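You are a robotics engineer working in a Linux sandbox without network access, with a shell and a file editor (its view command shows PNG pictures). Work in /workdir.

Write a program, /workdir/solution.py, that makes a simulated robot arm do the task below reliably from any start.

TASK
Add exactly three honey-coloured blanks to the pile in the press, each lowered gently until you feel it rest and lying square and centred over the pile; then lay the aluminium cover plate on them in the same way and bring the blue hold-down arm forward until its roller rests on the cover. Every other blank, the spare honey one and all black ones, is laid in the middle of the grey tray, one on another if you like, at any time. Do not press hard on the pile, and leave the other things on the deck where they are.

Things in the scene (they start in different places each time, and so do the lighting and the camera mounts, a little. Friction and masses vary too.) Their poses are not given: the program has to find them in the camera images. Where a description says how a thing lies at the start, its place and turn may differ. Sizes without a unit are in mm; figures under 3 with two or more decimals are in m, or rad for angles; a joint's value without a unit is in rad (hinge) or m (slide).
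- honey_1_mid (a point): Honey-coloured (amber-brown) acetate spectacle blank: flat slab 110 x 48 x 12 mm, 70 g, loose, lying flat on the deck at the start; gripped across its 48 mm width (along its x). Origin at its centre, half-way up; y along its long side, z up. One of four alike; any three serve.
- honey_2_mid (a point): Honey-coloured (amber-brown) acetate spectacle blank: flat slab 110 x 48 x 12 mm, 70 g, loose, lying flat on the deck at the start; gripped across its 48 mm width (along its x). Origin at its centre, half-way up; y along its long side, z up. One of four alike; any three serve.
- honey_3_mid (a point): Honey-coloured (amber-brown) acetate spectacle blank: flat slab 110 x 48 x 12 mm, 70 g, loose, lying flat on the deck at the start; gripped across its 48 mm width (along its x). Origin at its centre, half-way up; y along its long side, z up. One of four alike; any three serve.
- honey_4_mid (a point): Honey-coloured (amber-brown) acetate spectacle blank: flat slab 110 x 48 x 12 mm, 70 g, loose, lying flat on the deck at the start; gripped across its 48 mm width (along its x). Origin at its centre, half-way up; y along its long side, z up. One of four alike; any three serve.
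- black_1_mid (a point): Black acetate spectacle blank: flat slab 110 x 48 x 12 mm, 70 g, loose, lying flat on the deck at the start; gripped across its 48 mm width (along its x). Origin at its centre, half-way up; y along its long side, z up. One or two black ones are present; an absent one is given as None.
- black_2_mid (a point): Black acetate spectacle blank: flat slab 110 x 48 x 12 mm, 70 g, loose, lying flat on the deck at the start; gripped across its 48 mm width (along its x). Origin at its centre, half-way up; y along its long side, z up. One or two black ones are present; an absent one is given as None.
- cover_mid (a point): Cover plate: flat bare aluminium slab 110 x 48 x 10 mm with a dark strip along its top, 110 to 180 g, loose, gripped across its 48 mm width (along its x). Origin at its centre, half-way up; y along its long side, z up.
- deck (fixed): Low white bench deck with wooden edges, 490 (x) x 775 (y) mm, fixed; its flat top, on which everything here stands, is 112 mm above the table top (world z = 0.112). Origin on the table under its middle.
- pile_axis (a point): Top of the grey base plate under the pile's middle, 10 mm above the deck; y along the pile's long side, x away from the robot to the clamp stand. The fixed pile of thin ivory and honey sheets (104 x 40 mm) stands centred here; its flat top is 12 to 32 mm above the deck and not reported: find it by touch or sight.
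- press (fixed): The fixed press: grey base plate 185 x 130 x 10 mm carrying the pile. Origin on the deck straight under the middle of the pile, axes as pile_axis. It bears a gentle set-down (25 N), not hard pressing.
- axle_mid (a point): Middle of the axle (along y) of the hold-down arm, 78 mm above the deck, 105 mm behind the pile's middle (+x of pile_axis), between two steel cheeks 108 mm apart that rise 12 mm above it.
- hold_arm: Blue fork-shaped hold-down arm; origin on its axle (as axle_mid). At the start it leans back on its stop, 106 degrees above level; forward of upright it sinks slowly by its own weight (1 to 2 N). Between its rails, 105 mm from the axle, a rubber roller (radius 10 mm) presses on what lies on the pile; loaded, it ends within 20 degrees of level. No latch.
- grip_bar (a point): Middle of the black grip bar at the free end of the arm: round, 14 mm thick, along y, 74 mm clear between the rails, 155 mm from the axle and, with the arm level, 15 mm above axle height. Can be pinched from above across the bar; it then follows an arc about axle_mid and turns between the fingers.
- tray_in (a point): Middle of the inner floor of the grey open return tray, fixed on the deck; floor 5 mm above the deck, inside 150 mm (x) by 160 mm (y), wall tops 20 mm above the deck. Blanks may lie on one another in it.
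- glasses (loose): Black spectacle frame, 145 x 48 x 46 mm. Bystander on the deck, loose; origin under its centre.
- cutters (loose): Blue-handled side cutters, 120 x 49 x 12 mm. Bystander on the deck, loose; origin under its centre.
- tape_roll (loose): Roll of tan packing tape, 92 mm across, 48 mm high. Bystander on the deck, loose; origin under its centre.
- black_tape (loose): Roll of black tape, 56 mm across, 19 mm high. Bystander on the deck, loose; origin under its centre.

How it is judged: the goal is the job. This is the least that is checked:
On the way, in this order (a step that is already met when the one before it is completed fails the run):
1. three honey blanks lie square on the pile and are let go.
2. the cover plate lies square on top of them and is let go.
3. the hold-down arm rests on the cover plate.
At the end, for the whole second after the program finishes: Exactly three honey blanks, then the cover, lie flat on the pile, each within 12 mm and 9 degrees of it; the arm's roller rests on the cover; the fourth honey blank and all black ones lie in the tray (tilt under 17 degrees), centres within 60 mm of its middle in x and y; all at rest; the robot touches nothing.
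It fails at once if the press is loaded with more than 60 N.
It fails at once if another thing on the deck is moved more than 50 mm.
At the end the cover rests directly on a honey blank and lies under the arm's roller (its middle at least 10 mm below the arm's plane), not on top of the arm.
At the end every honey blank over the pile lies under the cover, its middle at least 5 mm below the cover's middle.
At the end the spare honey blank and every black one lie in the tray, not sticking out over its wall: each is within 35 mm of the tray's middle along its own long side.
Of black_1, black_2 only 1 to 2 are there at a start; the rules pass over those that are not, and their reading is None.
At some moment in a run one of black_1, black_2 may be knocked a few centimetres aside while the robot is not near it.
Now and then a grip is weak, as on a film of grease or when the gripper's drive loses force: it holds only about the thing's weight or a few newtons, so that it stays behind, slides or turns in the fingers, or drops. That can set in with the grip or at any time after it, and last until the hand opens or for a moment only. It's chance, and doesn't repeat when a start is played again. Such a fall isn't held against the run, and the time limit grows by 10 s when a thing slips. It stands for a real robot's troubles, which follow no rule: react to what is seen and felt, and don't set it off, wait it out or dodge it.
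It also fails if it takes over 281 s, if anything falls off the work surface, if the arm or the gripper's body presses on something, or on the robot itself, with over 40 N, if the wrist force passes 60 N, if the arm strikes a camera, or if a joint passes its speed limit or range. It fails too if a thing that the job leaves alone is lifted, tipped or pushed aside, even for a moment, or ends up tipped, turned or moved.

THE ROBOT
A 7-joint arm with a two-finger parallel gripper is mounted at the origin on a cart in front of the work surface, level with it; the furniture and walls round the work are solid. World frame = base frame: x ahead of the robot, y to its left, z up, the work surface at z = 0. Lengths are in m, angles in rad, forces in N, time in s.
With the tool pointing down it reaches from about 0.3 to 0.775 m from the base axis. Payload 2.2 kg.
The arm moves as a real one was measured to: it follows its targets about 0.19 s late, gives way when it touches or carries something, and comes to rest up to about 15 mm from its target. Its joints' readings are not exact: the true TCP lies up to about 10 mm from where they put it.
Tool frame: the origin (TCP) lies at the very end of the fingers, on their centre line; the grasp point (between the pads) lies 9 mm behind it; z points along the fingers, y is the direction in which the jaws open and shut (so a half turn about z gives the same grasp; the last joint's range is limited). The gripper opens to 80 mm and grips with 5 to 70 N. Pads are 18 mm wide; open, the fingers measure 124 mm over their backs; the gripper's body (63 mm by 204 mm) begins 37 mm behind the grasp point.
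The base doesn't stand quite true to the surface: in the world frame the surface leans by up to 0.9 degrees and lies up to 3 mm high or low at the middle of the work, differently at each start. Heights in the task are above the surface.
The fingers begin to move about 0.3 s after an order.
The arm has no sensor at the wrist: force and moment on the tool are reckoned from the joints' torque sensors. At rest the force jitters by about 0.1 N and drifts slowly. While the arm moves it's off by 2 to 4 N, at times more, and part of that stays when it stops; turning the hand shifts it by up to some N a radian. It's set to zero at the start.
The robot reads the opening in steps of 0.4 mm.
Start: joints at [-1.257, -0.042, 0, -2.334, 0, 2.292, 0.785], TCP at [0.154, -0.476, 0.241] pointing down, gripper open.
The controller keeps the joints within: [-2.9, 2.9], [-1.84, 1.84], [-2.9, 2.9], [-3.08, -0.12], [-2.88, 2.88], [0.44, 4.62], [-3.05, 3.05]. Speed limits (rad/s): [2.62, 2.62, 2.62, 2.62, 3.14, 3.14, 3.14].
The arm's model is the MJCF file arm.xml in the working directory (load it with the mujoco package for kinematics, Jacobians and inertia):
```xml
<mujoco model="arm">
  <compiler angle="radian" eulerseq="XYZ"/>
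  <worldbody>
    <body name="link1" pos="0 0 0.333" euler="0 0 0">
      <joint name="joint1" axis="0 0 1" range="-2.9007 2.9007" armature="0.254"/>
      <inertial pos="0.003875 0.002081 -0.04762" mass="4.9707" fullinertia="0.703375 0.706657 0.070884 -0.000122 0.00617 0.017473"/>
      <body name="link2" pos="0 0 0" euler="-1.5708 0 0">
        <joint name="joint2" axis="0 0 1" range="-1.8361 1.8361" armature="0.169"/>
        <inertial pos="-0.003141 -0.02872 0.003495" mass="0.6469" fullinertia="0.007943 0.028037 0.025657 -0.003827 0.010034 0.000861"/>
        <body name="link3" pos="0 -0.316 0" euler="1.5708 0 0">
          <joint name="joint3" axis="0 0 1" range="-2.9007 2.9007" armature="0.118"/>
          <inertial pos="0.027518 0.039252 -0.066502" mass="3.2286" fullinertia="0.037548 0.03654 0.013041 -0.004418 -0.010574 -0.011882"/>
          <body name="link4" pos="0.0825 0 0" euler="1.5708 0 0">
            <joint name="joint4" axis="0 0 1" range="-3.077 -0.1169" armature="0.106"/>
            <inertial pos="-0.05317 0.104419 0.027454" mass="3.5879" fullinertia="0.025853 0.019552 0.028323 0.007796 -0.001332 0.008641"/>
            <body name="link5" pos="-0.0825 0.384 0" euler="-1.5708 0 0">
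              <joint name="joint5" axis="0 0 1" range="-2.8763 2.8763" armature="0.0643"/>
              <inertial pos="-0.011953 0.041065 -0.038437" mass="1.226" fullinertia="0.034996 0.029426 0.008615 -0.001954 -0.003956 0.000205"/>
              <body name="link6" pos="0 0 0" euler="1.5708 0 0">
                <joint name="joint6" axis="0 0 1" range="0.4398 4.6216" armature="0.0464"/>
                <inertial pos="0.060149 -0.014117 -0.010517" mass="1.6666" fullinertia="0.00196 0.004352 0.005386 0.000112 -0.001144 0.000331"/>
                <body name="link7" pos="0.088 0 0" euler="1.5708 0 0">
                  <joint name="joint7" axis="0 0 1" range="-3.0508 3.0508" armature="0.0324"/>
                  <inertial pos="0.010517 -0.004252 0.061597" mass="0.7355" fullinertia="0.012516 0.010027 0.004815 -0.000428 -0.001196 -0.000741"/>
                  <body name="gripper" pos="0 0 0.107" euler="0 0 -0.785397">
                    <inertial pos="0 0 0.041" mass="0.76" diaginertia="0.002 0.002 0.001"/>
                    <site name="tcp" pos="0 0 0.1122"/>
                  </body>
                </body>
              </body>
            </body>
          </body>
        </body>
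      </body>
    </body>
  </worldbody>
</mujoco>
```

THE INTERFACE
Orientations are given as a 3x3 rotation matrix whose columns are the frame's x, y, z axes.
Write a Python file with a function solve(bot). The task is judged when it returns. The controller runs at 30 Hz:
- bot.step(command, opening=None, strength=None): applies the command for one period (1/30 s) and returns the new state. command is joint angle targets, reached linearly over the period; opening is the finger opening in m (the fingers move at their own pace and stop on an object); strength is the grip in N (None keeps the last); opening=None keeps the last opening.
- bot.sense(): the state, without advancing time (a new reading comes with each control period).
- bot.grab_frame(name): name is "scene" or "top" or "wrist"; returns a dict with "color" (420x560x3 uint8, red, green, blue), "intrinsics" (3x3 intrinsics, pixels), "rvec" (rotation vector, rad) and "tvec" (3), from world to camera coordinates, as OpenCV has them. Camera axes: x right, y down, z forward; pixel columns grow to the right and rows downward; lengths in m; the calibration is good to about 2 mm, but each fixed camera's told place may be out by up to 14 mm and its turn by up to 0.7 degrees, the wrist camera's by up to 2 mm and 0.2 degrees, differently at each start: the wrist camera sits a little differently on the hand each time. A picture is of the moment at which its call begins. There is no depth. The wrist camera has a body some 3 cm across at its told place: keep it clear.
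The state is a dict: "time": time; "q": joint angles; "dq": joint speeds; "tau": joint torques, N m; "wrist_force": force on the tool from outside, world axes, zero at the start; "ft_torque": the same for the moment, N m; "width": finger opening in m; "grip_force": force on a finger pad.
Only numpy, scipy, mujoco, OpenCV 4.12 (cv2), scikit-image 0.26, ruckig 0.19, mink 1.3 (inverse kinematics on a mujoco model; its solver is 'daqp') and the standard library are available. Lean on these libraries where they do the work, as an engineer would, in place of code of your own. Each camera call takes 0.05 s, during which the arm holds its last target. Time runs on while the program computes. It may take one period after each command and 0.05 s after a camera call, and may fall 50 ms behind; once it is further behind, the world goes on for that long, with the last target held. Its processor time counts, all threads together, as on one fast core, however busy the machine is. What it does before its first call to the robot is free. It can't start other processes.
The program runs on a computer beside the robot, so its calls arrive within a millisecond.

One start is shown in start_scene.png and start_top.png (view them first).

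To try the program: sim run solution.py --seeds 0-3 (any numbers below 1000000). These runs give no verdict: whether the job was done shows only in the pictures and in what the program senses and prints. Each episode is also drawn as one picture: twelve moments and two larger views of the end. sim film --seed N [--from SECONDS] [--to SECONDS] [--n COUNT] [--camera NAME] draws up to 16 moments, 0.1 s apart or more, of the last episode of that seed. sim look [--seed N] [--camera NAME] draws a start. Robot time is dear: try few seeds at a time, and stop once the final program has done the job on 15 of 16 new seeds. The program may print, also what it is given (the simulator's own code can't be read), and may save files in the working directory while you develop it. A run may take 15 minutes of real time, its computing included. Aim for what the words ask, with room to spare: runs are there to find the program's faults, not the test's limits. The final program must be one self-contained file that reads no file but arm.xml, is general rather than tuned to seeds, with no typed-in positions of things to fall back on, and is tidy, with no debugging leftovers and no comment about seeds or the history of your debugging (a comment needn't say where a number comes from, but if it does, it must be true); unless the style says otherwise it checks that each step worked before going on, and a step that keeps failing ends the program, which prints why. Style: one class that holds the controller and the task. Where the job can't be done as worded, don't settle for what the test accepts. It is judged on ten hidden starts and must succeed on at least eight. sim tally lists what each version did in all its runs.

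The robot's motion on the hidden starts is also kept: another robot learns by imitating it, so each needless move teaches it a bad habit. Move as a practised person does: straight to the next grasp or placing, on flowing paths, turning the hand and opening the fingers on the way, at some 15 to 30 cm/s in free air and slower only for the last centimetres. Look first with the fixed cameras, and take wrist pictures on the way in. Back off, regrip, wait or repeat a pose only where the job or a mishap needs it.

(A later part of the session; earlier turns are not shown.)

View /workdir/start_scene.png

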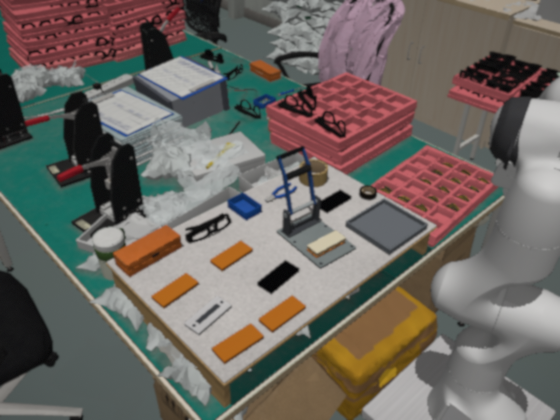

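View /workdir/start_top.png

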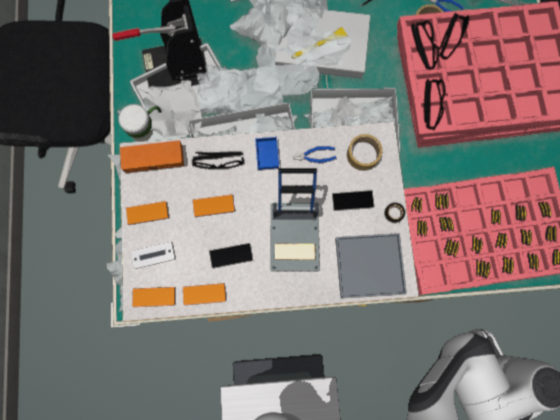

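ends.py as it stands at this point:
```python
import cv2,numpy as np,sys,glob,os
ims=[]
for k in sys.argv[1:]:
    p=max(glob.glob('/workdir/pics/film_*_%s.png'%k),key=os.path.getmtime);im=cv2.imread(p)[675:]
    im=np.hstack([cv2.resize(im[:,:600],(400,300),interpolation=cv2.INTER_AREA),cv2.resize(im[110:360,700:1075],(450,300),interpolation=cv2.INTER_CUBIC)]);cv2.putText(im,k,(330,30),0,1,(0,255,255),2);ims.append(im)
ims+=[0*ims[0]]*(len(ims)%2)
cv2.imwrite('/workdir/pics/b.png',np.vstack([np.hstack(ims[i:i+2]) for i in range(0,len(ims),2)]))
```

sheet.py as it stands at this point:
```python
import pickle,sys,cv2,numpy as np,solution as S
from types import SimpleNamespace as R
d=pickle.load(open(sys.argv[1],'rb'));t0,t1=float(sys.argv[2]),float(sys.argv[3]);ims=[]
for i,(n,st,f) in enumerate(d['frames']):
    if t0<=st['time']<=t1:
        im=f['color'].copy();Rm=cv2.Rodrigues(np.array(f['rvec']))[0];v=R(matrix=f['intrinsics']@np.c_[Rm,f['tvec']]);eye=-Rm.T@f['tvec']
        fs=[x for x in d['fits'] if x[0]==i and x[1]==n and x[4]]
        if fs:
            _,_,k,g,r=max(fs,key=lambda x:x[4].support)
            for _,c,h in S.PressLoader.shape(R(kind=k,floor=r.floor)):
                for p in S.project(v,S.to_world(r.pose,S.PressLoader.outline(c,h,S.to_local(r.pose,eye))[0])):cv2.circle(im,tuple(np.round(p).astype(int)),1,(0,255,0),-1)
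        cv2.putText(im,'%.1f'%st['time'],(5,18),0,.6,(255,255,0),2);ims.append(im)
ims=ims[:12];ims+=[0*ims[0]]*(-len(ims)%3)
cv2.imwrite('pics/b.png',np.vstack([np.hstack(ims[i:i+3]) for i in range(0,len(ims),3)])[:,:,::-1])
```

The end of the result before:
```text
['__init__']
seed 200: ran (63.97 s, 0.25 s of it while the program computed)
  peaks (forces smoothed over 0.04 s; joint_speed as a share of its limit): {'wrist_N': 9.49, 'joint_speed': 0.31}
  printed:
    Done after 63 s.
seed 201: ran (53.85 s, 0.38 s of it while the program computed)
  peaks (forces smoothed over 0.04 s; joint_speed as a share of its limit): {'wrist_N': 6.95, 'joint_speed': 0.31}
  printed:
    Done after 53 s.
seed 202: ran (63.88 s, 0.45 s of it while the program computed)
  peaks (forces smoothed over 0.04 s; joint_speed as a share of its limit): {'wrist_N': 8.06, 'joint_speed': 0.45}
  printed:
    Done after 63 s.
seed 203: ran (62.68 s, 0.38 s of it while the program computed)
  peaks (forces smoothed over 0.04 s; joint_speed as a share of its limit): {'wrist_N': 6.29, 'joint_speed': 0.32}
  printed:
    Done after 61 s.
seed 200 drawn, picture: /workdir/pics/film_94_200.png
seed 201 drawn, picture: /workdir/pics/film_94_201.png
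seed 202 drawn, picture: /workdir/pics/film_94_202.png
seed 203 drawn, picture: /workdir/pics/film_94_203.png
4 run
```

```bash
cd /workdir && python ends.py 200 201 202 203
```

View /workdir/pics/b.png

```bash
cd /workdir && sed -n 175,420p solution.py
```

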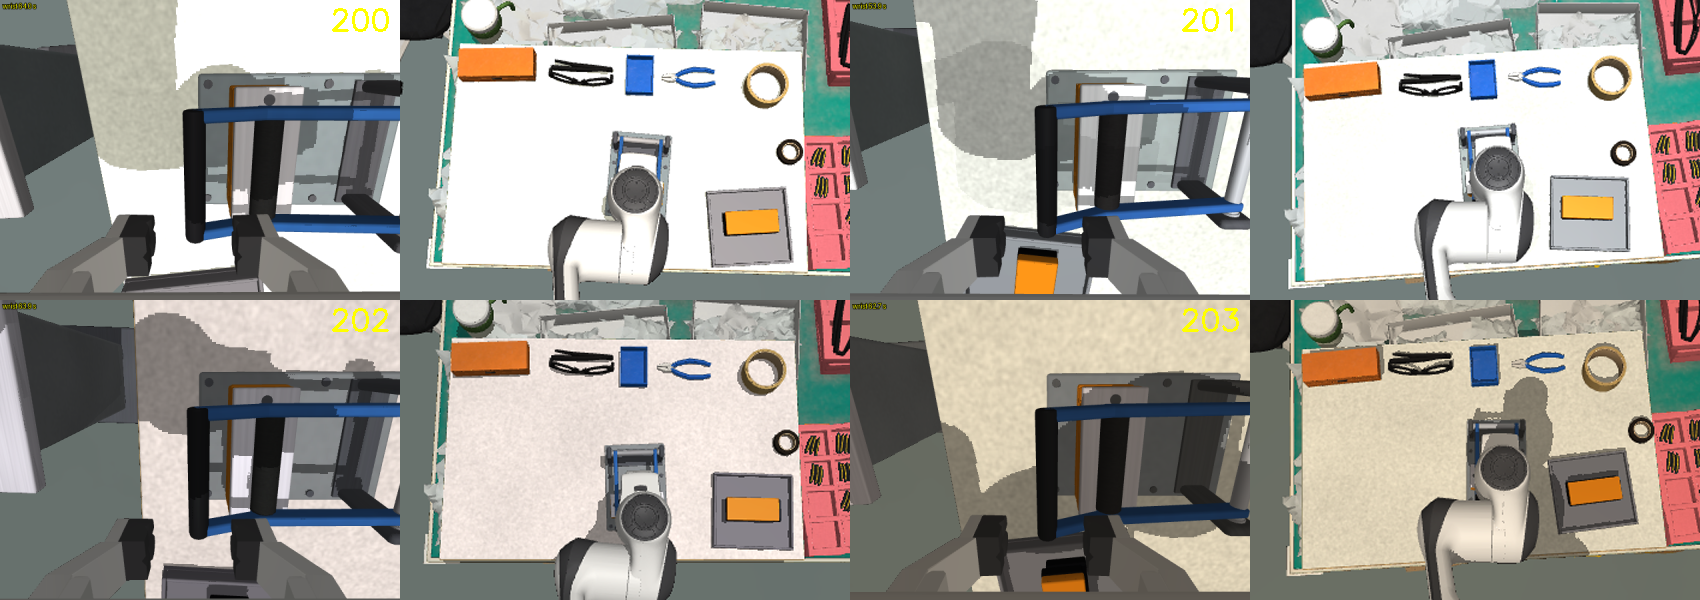

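```text

        self.deck = self.press = self.tray = None
        self.slabs = []
        self.clutter = self.tall = None  # points on the bystanders, as the top camera puts them
        self.anchors = {}  # per thing: where the top camera put it, and how far that was out
        self.scene_offset = np.zeros(6)  # where the scene camera puts the press, less where the top camera does
        self.white = None  # the deck's brightness in the top camera
        self.lens = None  # the wrist camera's projection from the hand's frame
        self.last_picture = -np.inf
        self.held = None
        self.unfinished = None  # a slab that a mishap has left somewhere, and where it was going
        self.setbacks = 0  # mishaps since a step last worked
        self.arm_angle = ARM_OPEN
        self.closed = False
        self.jolted = False  # a slab has fallen on the pile since that was last checked
        self.leaning = None  # a blank in the tray that has slid half off the one under it

    # ---------------------------------------------------------------- the task

    def run(self):
        try:
            self.survey()
            while not self.closed:
                try:
                    self.do_next_step()
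                except Mishap as why:
                    print(f"{self.now:.1f} s: {why}.")
                    self.setbacks += 1
                    if self.setbacks >= MAX_TRIES:
                        raise Mishap(f"{MAX_TRIES} tries in a row failed, the last because {why}") from why
            print(f"Done after {self.now:.0f} s.")
        except Mishap as why:
            print(f"Giving up after {self.now:.0f} s: {why}.")

    def do_next_step(self):
        if self.leaning:
            return self.push_flat(self.leaning)
        slab, place = job = self.unfinished or self.next_job()
        if slab is None:
            return self.close_press()
        self.unfinished = job
        if self.held and self.held is not slab:
            self.put_aside()
        if slab.lost:
            self.find_again(slab)
            self.jolted |= bool(self.press.stack) and self.near_pile(slab)
        if not self.held:
            if place is self.press and not self.press.fits and self.anchors:
                self.visit_press()
            self.pick(slab, place)
        if self.jolted:
            self.put_aside()
            return self.visit_press()
        if place is self.press and not self.press.fits or not self.can_lay(slab, place):
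            self.put_aside()
            raise Mishap(f"the {slab.kind} slab could not be laid squarely as it was held")
        self.lay(slab, place)
        self.unfinished = None

    def next_job(self):
        """The slab to move next and where it goes (no slab: close the press).

        The black blanks go first, so that the spare honey one lies on top and holds them if they are knocked.
        """
        def order(slab):
            away = np.linalg.norm(slab.pose[:2] - self.tray.pose[:2])
            return self.hemmed_in(slab), -slab.pose[0] if slab.kind == "black" else away

        loose = [s for s in self.slabs if s.place is None]
        spare = None if any(s.kind == "honey" and s.place is self.tray for s in self.slabs) else "honey"
        for kind, place in (("black", self.tray), (spare, self.tray), ("honey", self.press), ("cover", self.press)):
            if choice := [s for s in loose if s.kind == kind]:
                return min(choice, key=order), place
        return None, self.press

    def hemmed_in(self, slab):
        return self.finger_room(slab.pose[None], NARROW_OPENING, slab)[0] < 0

    def put_aside(self):
        slab = self.held
        self.lay(slab, self.vacant_spot())
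        slab.place, slab.tumbled = None, True

    def unchecked(self):
        return [p.stack[-1] for p in (self.tray, self.press) if p.stack and not p.stack[-1].checked]

    def near_pile(self, slab):
        return bool(np.all(abs(to_local(self.press.pose, slab.pose[:3])[:2]) < (0.07, 0.125)))

    def visit_press(self):
        """Look at the pile from close by, should no picture have caught it in passing or a slab have fallen on it."""
        height = self.stack_height(self.press) + 0.085
        over = self.square_to(compose(self.press.pose, (-0.03, 0, height, 0, 0, 0)), self.pose[3])
        self.travel(lambda: over, headroom=0.0)
        self.jolted = False
        if self.press.stack:
            top = self.press.stack[-1]
            top.checked, top.looks = False, 0
            while not top.checked:
                self.look_at_laid(top)
        else:
            self.look_at_press(self.press)
        if not self.press.fits:
            raise Mishap("the wrist camera does not find the press")

    def pick(self, slab, place):
        side, hold, opening = self.choose_grasp(slab, place)
        self.strength, slab.looks, self.press.looks = SLAB_GRIP, 0, 0
        try:
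            touched = self.travel(lambda: compose(facing(slab.pose, side), hold), headroom=0.085, target=slab,
                                  opening=opening, watch=self.unchecked() + [slab, self.press])
            slab.in_hand = compose(invert(self.hand), facing(slab.pose, side)) * [0, 1, 1, 0, 0, 1]
            if touched and invert(slab.in_hand)[2] > hold[2] + 0.005:
                raise Mishap(f"a finger met something beside the {slab.kind} slab")
            self.grip(2 * SLAB_HALF[slab.kind][0])
        except Mishap:
            slab.lost = self.unfinished is not None and self.unfinished[0] is slab
            raise
        self.held, slab.moved, slab.last_held = slab, True, slab.pose

    def choose_grasp(self, slab, place):
        """The camera's side, the hand's pose on the slab and the opening that leave room with least ado."""
        shift, lean, lift = (a.ravel() for a in np.meshgrid(np.linspace(-0.036, 0.036, 7), np.linspace(-0.5, 0.5, 9),
                                                            (0, 0.002)))
        holds = np.zeros((len(shift), 6))
        holds[:, 1], holds[:, 5] = shift, lean
        holds[:, 2] = TIP_GAP - SLAB_HALF[slab.kind][2] + 0.007 * abs(lean) + lift
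        plain = 25 * abs(shift) + 1500 * shift ** 2 + 5 * abs(lean) + 200 * lift
        bearing = np.arctan2(slab.pose[1], slab.pose[0])
        options = []
        for side in slab.pose[3] + np.pi * np.arange(-2, 3):
            last_joint = abs(bearing - side - np.pi / 4)
            if last_joint > 2.85:
                continue
            poses = compose(facing(slab.pose, side), holds)
            regrip = self.clearance(compose(self.square_to(self.seat(slab, place), side), holds)) < LAYING_ROOM
            costs = (plain + 3 * regrip + last_joint + 0.5 * abs(side - self.pose[3])
                     + 500 * np.maximum(0.012 - self.clearance(poses), 0))
            for opening, extra in ((SLAB_OPENING, 0), (NARROW_OPENING, 0.3)):
                total = costs + extra + 300 * np.maximum(0.003 - self.finger_room(poses, opening, slab), 0)
                options.append((total.min(), side, holds[np.argmin(total)], opening))
        return min(options, key=lambda option: option[0])[1:]

    def stack_height(self, place):
        return place.floor + sum(2 * SLAB_HALF[s.kind][2] for s in place.stack)

    def seat(self, slab, place):
        """Where the slab lies when it rests on the place's stack."""
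        return compose(place.pose, (*place.offset, self.stack_height(place) + SLAB_HALF[slab.kind][2], 0, 0, 0))

    @staticmethod
    def square_to(pose, yaw):
        """A symmetric thing's pose, turned for a hand that keeps its camera to the left or right as at `yaw`."""
        return facing(pose, 0.0 if yaw > -np.pi / 2 else -np.pi)

    def laying_pose(self, slab, seat):
        """The hand's pose that brings the slab flat on the seat, or as flat as leaning the hand can."""
        lean = slab.in_hand[5] - np.clip(slab.in_hand[5], -0.6, 0.6)
        return compose(compose(seat, [0, 0, 0.055 * abs(np.sin(lean)), 0, 0, lean]), invert(slab.in_hand))

    def can_lay(self, slab, place):
        pose = self.laying_pose(slab, self.square_to(self.seat(slab, place), self.pose[3]))
        return abs(slab.in_hand[5]) < 0.6 and self.clearance(pose[None])[0] > LAYING_ROOM - 0.002

    def vacant_spot(self):
        """The nearest spot, well clear of the press, that a slab has been taken from."""
        spots = [self.square_to(raised(self.corrected(s.surveyed), -SLAB_HALF[s.kind][2]), self.pose[3])
                 for s in self.slabs if s.place or s is self.held]
        spots = [spot for spot in spots
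                 if all(s is self.held or np.linalg.norm(s.pose[:2] - spot[:2]) > 0.07 for s in self.slabs)] or spots
        room = self.clearance(np.array(spots))
        best = np.argmin([np.linalg.norm(spot[:2] - self.press.pose[:2]) for spot in spots] + (room < 0.03))
        return Record(kind="deck", pose=spots[best], floor=0.0, offset=(0, 0), stack=[], opening=SLAB_OPENING)

    def lay(self, slab, place):
        """Carry the held slab to the place, lower it until it rests, and let go."""
        side = self.square_to(place.pose, self.pose[3])[3]
        slab.looks, place.looks, slab.felt = 0, 0, False
        try:
            slab.felt = self.travel(lambda: self.laying_pose(slab, facing(self.seat(slab, place), side)),
                                    headroom=0.05, watch=[slab, place], doubt=0.003 if place.stack else 0.006)
            if not slab.felt:
                self.look_in_hand(slab, fussy=False)
            slab.pose = compose(self.hand, slab.in_hand)
            early = slab.pose[2] - self.seat(slab, place)[2]
            if slab.felt and place.stack and -0.008 < early < -0.003:
                self.rise(0.003)  # it has slid up between the fingers, whose tips would drag the slab below
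            elif slab.felt and abs(early) < (0.008 if place.stack else 0.014):
                place.floor += np.clip(early, -0.002, 0.002) if place.stack else early
            elif early < -0.008 and not slab.felt:
                place.floor += early
                raise Mishap("nothing was felt under the slab")
        except Mishap as why:
            if self.state["width"] > 0.044:
                raise
            self.held, slab.pose = None, slab.last_held
            slab.lost = np.linalg.norm(slab.pose[:3] - self.seat(slab, place)[:3]) > 0.025
            if slab.lost:
                raise
            print(f"{self.now:.1f} s: {why} just above its seat.")
            slab.pose = self.seat(slab, place)
        self.release(place.opening, meanwhile=self.look_for_knocks)
        slab.place, slab.seat, slab.checked, slab.looks = place, self.seat(slab, place), False, 0
        place.stack.append(slab)

    def push_flat(self, slab):
        """Push a leaning blank, which leaves no room for a finger, off the stack and onto the tray's floor."""
        if self.held:
            self.put_aside()
        across, along, _ = to_local(self.tray.pose, slab.pose[:3])
        height = self.stack_height(self.tray) + 0.005
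        start, end = (self.square_to(compose(self.tray.pose, (x, along, height, 0, 0, 0)), self.pose[3])
                      for x in (across - 0.048 * slab.downhill, 0.012 * slab.downhill))
        self.travel(lambda: start, opening=0.001)
        self.follow(np.linspace(self.pose, end, 30), speed=0.04, stiff=False)
        self.wait(LAG)
        slab.pose = compose(self.tray.pose, (0.049 * slab.downhill, along, TRAY_FLOOR + 0.006, 0, 0, 0))
        self.rise(0.07)
        self.leaning, slab.place, slab.tumbled, slab.lost = None, self.tray, True, False
        self.look_at_loose(slab)
        if self.unfinished[0] is slab:
            self.unfinished = None

    def close_press(self):
        """Pinch the grip bar and lead the hold-down arm along its arc until the roller is felt on the cover."""
        def pinch(angle):
            return compose(self.press.pose, np.r_[on_arm(angle, *BAR) - [0, 0, 0.008], side, 0, 0])

        side = self.square_to(self.press.pose, self.pose[3])[3] - self.press.pose[3]
        resting = np.arcsin((self.stack_height(self.press) + ROLLER_RADIUS - ROLLER[1] - AXLE[2]) / ROLLER[0])
        start = self.arm_angle - 0.025 * (self.arm_angle > np.pi / 2)  # closing draws the arm off its stop, not into it
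        self.strength = BAR_GRIP
        self.travel(lambda: pinch(start), headroom=0.055, watch=self.unchecked(), opening=BAR_OPENING)
        rested = False
        try:
            self.grip(0.013)
            arc = np.array([pinch(angle) for angle in np.linspace(start, resting - 0.09, 150)])
            touched = self.follow(arc, creep=0.09 * BAR[0] + 0.005, speed=0.18, stiff=False)
            rested = touched and self.state["width"] > 0.008
        except Mishap as why:
            print(f"{self.now:.1f} s: {why}.")
        self.release(0.034)
        self.rise(0.07)
        self.arm_angle, before = self.see_arm_angle(), np.inf
        while not rested and self.arm_angle < min(np.pi / 2, before - 0.01):  # it may still be sinking
            self.wait(0.7)
```

```bash
cd /workdir && md5sum solution.py && sim run solution.py --seeds 204-209 | grep -v drawn; python ends.py 204 205 206 207 208 209
```

View /workdir/pics/b.png

```text
167459873e84f2071ef6523eaa5beac8  solution.py
seed 204: ran (71.87 s, 0.85 s of it while the program computed)
  peaks (forces smoothed over 0.04 s; joint_speed as a share of its limit): {'wrist_N': 7.47, 'joint_speed': 0.32}
  printed:
    7.4 s: the black slab slipped out of the fingers.
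    28.1 s: the honey slab slipped out of the fingers.
    Done after 71 s.
seed 205: ran (55.63 s, 0.37 s of it while the program computed)
  peaks (forces smoothed over 0.04 s; joint_speed as a share of its limit): {'wrist_N': 7.24, 'joint_speed': 0.31}
  printed:
    Done after 54 s.
seed 206: ran (66.31 s, 0.28 s of it while the program computed)
  peaks (forces smoothed over 0.04 s; joint_speed as a share of its limit): {'wrist_N': 6.94, 'joint_speed': 0.32}
  printed:
    12.0 s: nothing was felt under the slab.
    Done after 65 s.
seed 207: ran (56.59 s, 0.61 s of it while the program computed)
  peaks (forces smoothed over 0.04 s; joint_speed as a share of its limit): {'wrist_N': 4.75, 'joint_speed': 0.31}
  printed:
    14.6 s: a black blank has been knocked aside in the tray.
    Done after 55 s.
seed 208: ran (62.62 s, 0.4 s of it while the program computed)
  peaks (forces smoothed over 0.04 s; joint_speed as a share of its limit): {'wrist_N': 8.01, 'joint_speed': 0.32}
  printed:
    Done after 61 s.
seed 209: ran (62.57 s, 0.4 s of it while the program computed)
  peaks (forces smoothed over 0.04 s; joint_speed as a share of its limit): {'wrist_N': 9.21, 'joint_speed': 0.41}
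  printed:
    Done after 61 s.
6 run
```

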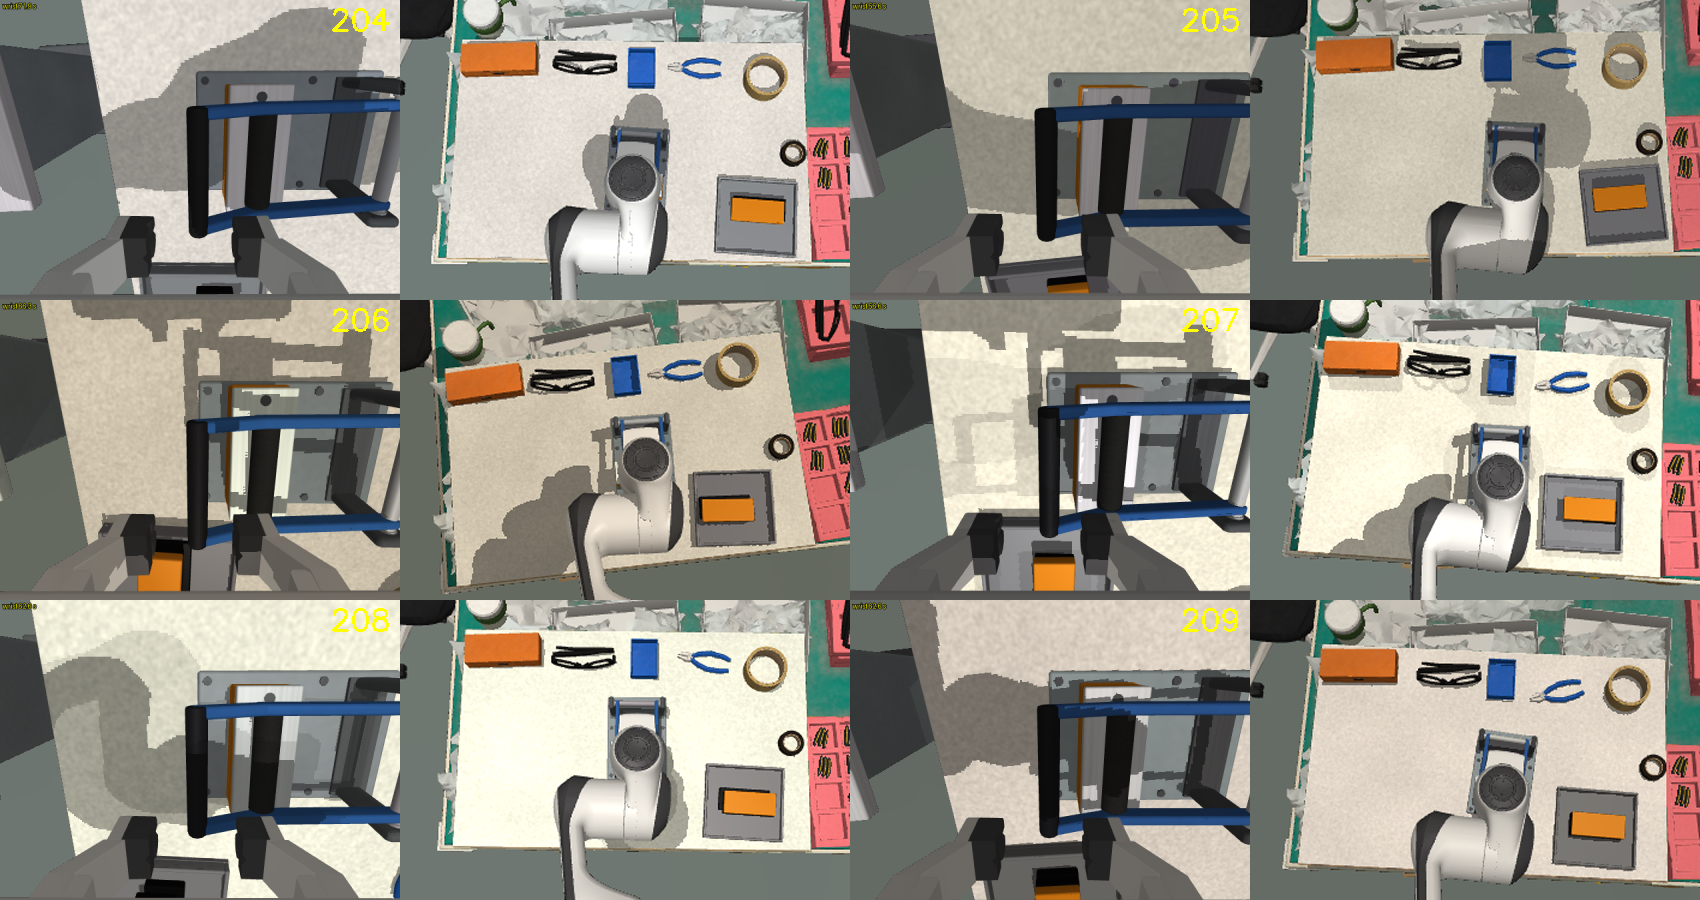

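```bash
cd /workdir && sim film --seed 206 --from 4 --to 16 --n 16 --camera wrist
```

```text
picture: /workdir/pics/part_4_206.png
```

View /workdir/pics/part_4_206.png

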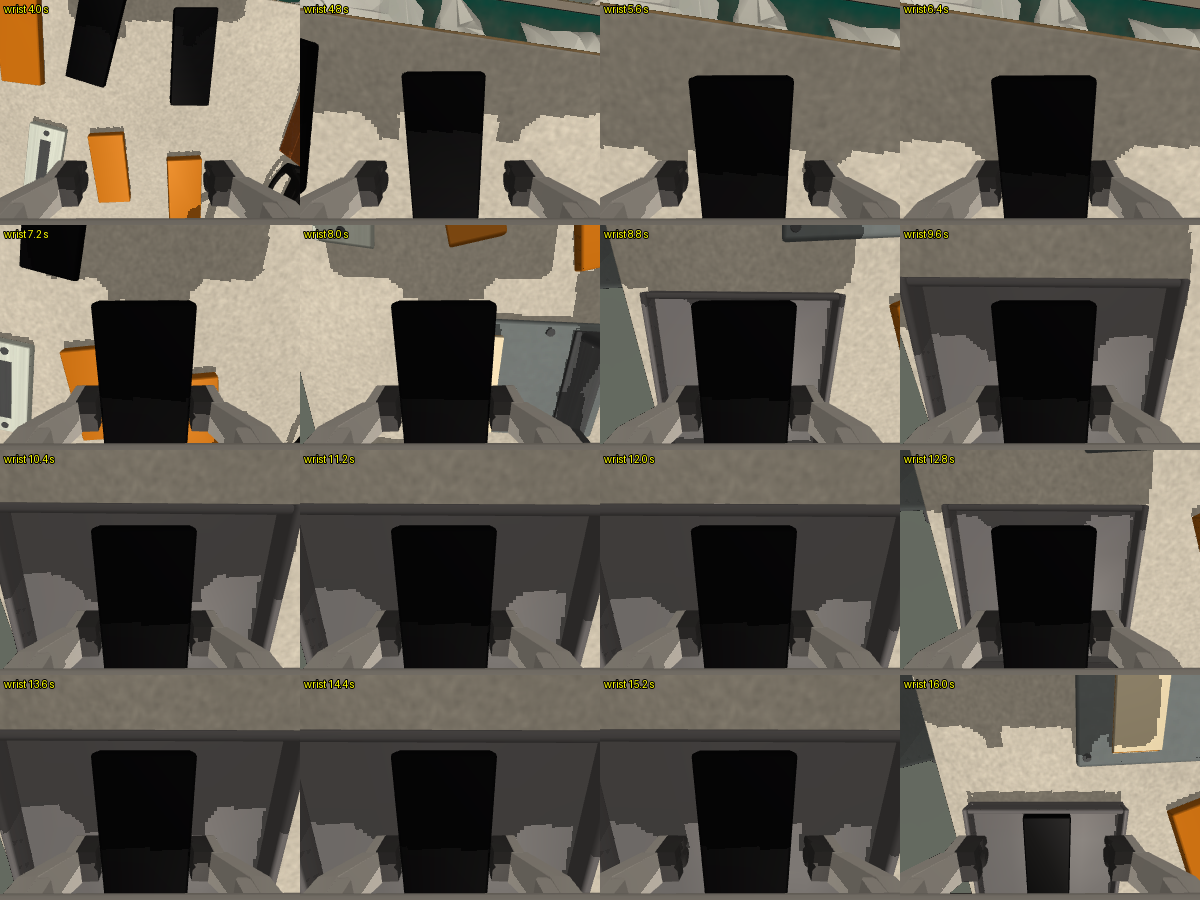

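```bash
cd /workdir && python mkdev.py && sim run dev.py --seeds 206 | grep -v drawn; f=$(ls -t data/r*.txt | head -1); cut -c1-170 $f | head -50; python sheet.py ${f%.txt}.pkl 0.5 5
```

View /workdir/pics/b.png

```text
seed 206: ran (77.7 s, 0.73 s of it while the program computed)
  peaks (forces smoothed over 0.04 s; joint_speed as a share of its limit): {'wrist_N': 7.26, 'joint_speed': 0.32}
  printed:
    13.5 s: the black slab does not lie square in the tray.
    22.2 s: the black slab does not lie square in the tray.
    23.2 s: the black blank lies flat in the tray and can stay.
    32.5 s: nothing was felt under the slab.
    Done after 76 s.
    r29870777 t+0.0 t+0.0 t-0.8 t+1.8 p+0.7 p-0.7 p+0.2 p-0.0 touch 2.0/2.0 w13.3 arm 3.0 want 2.0 | err [5.1 5.1 5.1]
    weak []
    laid: [ 0.7 -1.8 -0.1] [1.2 1.1 0. ] [ 0.9 -3.1  0.4] [ 0.9 -0.2  0.4] [0. 0. 0.] [0.6 0.9 0.1] [ 1.5  0.1 -0.1]
1 run
0.1 PICK black [592.6 308.6 118.    8.8   0.    0. ] side 0.15 [ 0.   0.  -2.5  0.   0.   0. ] 0.068
3.1   see press (array([537.3, -37.2, 117.5,  -1.5,   0. ,   0. ]), array([8.4, 0.5, 5.5, 0.2]), '0.89 15.6')
3.3   see press (array([536.3, -33.3, 129.6,  -1.7,   0. ,   0. ]), array([-1. ,  3.9, 12.2, -0.2]), '0.82 8.1')
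4.3   see black (array([608.8, 306.9, 117.9,   8.4,   0. ,   0. ]), array([  8.5,  -4. , -11.3,  -0.4]), '1.00 22.0')
4.7   see black (array([608.5, 306.4, 117.2,   8.4,   0. ,   0. ]), array([-0.2, -0.5, -0.7, -0. ]), '1.00 22.0')
5.6   err at grip [ 0.   0.5  0.8 -0.1 -0.   0. ]
6.2   gripped 47.6 [ 0.1  0.5  0.1 -0.1 -0.   0. ]
8.7   inhand black (array([-0.2,  0.7,  3.1,  0.1,  0. , -1.1]), '1.00') [-0.  -0.5  1.7  0.   0.  -0. ]
11.8   touch [-0.6  0.5  4.6]
12.2 LAID black tray True early 0.0
12.2 PICK black [493.3 314.8 118.2  -8.7   0.    0. ] side -0.15 [ 0.   0.  -2.5  0.   0.   0. ] 0.068
12.9   laid black (array([-1.8,  2.4, -0.1,  0.2,  0. ,  0. ]), '0.56')
12.9   laid black None
12.9   laid black (array([ 3.1,  2.4,  0.1, -0.1,  0. ,  0. ]), '0.52')
12.9   laid black (array([ -1.8, -12. ,  -0. ,   0.2,   0. ,   0. ]), '0.38')
12.9   laid black (array([-1.6, 11.7, -1.8,  0.2,  0. ,  0. ]), '0.62')
12.9   laid black None
12.9   laid black None
13.1   laid black (array([-0.9,  5.7, -1.2,  0.2,  0. ,  0. ]), '0.48')
13.1   laid black None
13.1   laid black (array([ 2.7,  5.9,  0. , -0. ,  0. ,  0. ]), '0.48')
13.1   laid black (array([ -0.9, -12. ,  -1.3,   0.2,   0. ,   0. ]), '0.29')
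13.1   laid black (array([-1.3, 14.4,  1.6,  0.2,  0. ,  0. ]), '0.62')
13.1   laid black None
13.1   laid black None
15.2   see black (array([ 445. , -207.6,  122.2,   -4.4,    0. ,    0. ]), array([-0.2, -0.6,  2.9, -0.1]), '1.00 22.0')
15.2 PICK black [ 445.  -207.6  122.2   -4.4    0.     0. ] side -0.08 [ 0.   0.  -2.5  0.   0.   0. ] 0.068
15.4   see black (array([ 445. , -207.6,  122. ,   -4.4,    0. ,    0. ]), array([-0. , -0. , -0.2,  0. ]), '1.00 22.0')
16.0   see black (array([ 445.1, -207. ,  120.3,   -4.3,    0. ,    0. ]), array([ 0.1,  0.7, -1.8,  0. ]), '1.00 22.0')
16.7   err at grip [-0.   0.3  0.8  0.  -0.1 -0. ]
17.3   gripped 47.6 [ 0.   0.2  0.4  0.  -0.1 -0. ]
17.9   inhand black (array([-0.2,  0.9,  2.3,  0.1,  0. , -0.5]), '0.96') [ 0.  -0.3  1.7 -0.   0.   0. ]
20.9   touch [-0.9  0.5  3.5]
21.3 LAID black tray True early 0.0
21.3 PICK black [493.3 314.8 118.2  -8.7   0.    0. ] side -0.15 [ 0.   0.  -2.5  0.   0.   0. ] 0.068
21.9   laid black (array([  0.7,   0.5, -12.2,   0.1,   0. ,   0. ]), '1.00')
22.2 PICK black [ 445.7 -206.4  122.4   -4.3    0.     0. ] side -0.07 [ 0.   0.  -2.5  0.   0.   0. ] 0.068
22.8   see black (array([ 446.5, -206.3,  124.1,   -4.3,    0. ,    0. ]), array([ 0.8,  0.1,  1.7, -0.1]), '1.00 22.0')
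23.2 PICK black [493.3 314.8 118.2  -8.7   0.    0. ] side -0.15 [ 0.   0.  -2.5  0.   0.   0. ] 0.068
24.3   see press (array([537. , -38.4, 116.8,  -2. ,   0. ,   0. ]), array([ 0.2, -3.2, -2.8, -0.4]), '0.88 15.7')
24.5   see press (array([538.1, -35.7, 119. ,  -2.3,   0. ,   0. ]), array([ 1.2,  0.7,  0.9, -0.6]), '0.91 13.5')
25.4   see black (array([492.6, 317.9, 115.8,  -9. ,   0. ,   0. ]), array([-0.7,  3.2, -2.2, -0.3]), '1.00 22.0')
25.8   see black (array([492.8, 317.6, 115.1,  -8.9,   0. ,   0. ]), array([ 0.2, -0.3, -0.7,  0.1]), '1.00 22.0')
26.6   err at grip [ 0.1 -0.1  1.1 -0.2 -0.1 -0. ]
27.3   gripped 47.6 [ 0.1 -0.2  0.2 -0.2 -0.1 -0. ]
29.7   inhand black (array([-0.3,  0.4,  3. ,  0. , -0. , -0.2]), '1.00') [-0.   0.1  1.4  0.   0.   0. ]
32.5   inhand black (array([-0.2,  0.4,  3.1,  0.1,  0. , -0.2]), '1.00') [-0.   0.1  1.4  0.   0.   0. ]
33.1   inhand black (array([-0.2,  1.5,  3.2,  0.2,  0. , -0.4]), '0.81') [-0.   0.1  1.4  0.   0.   0. ]
34.6   touch [-1.1 -0.4  3.3]
34.9 LAID black tray True early -0.8
```

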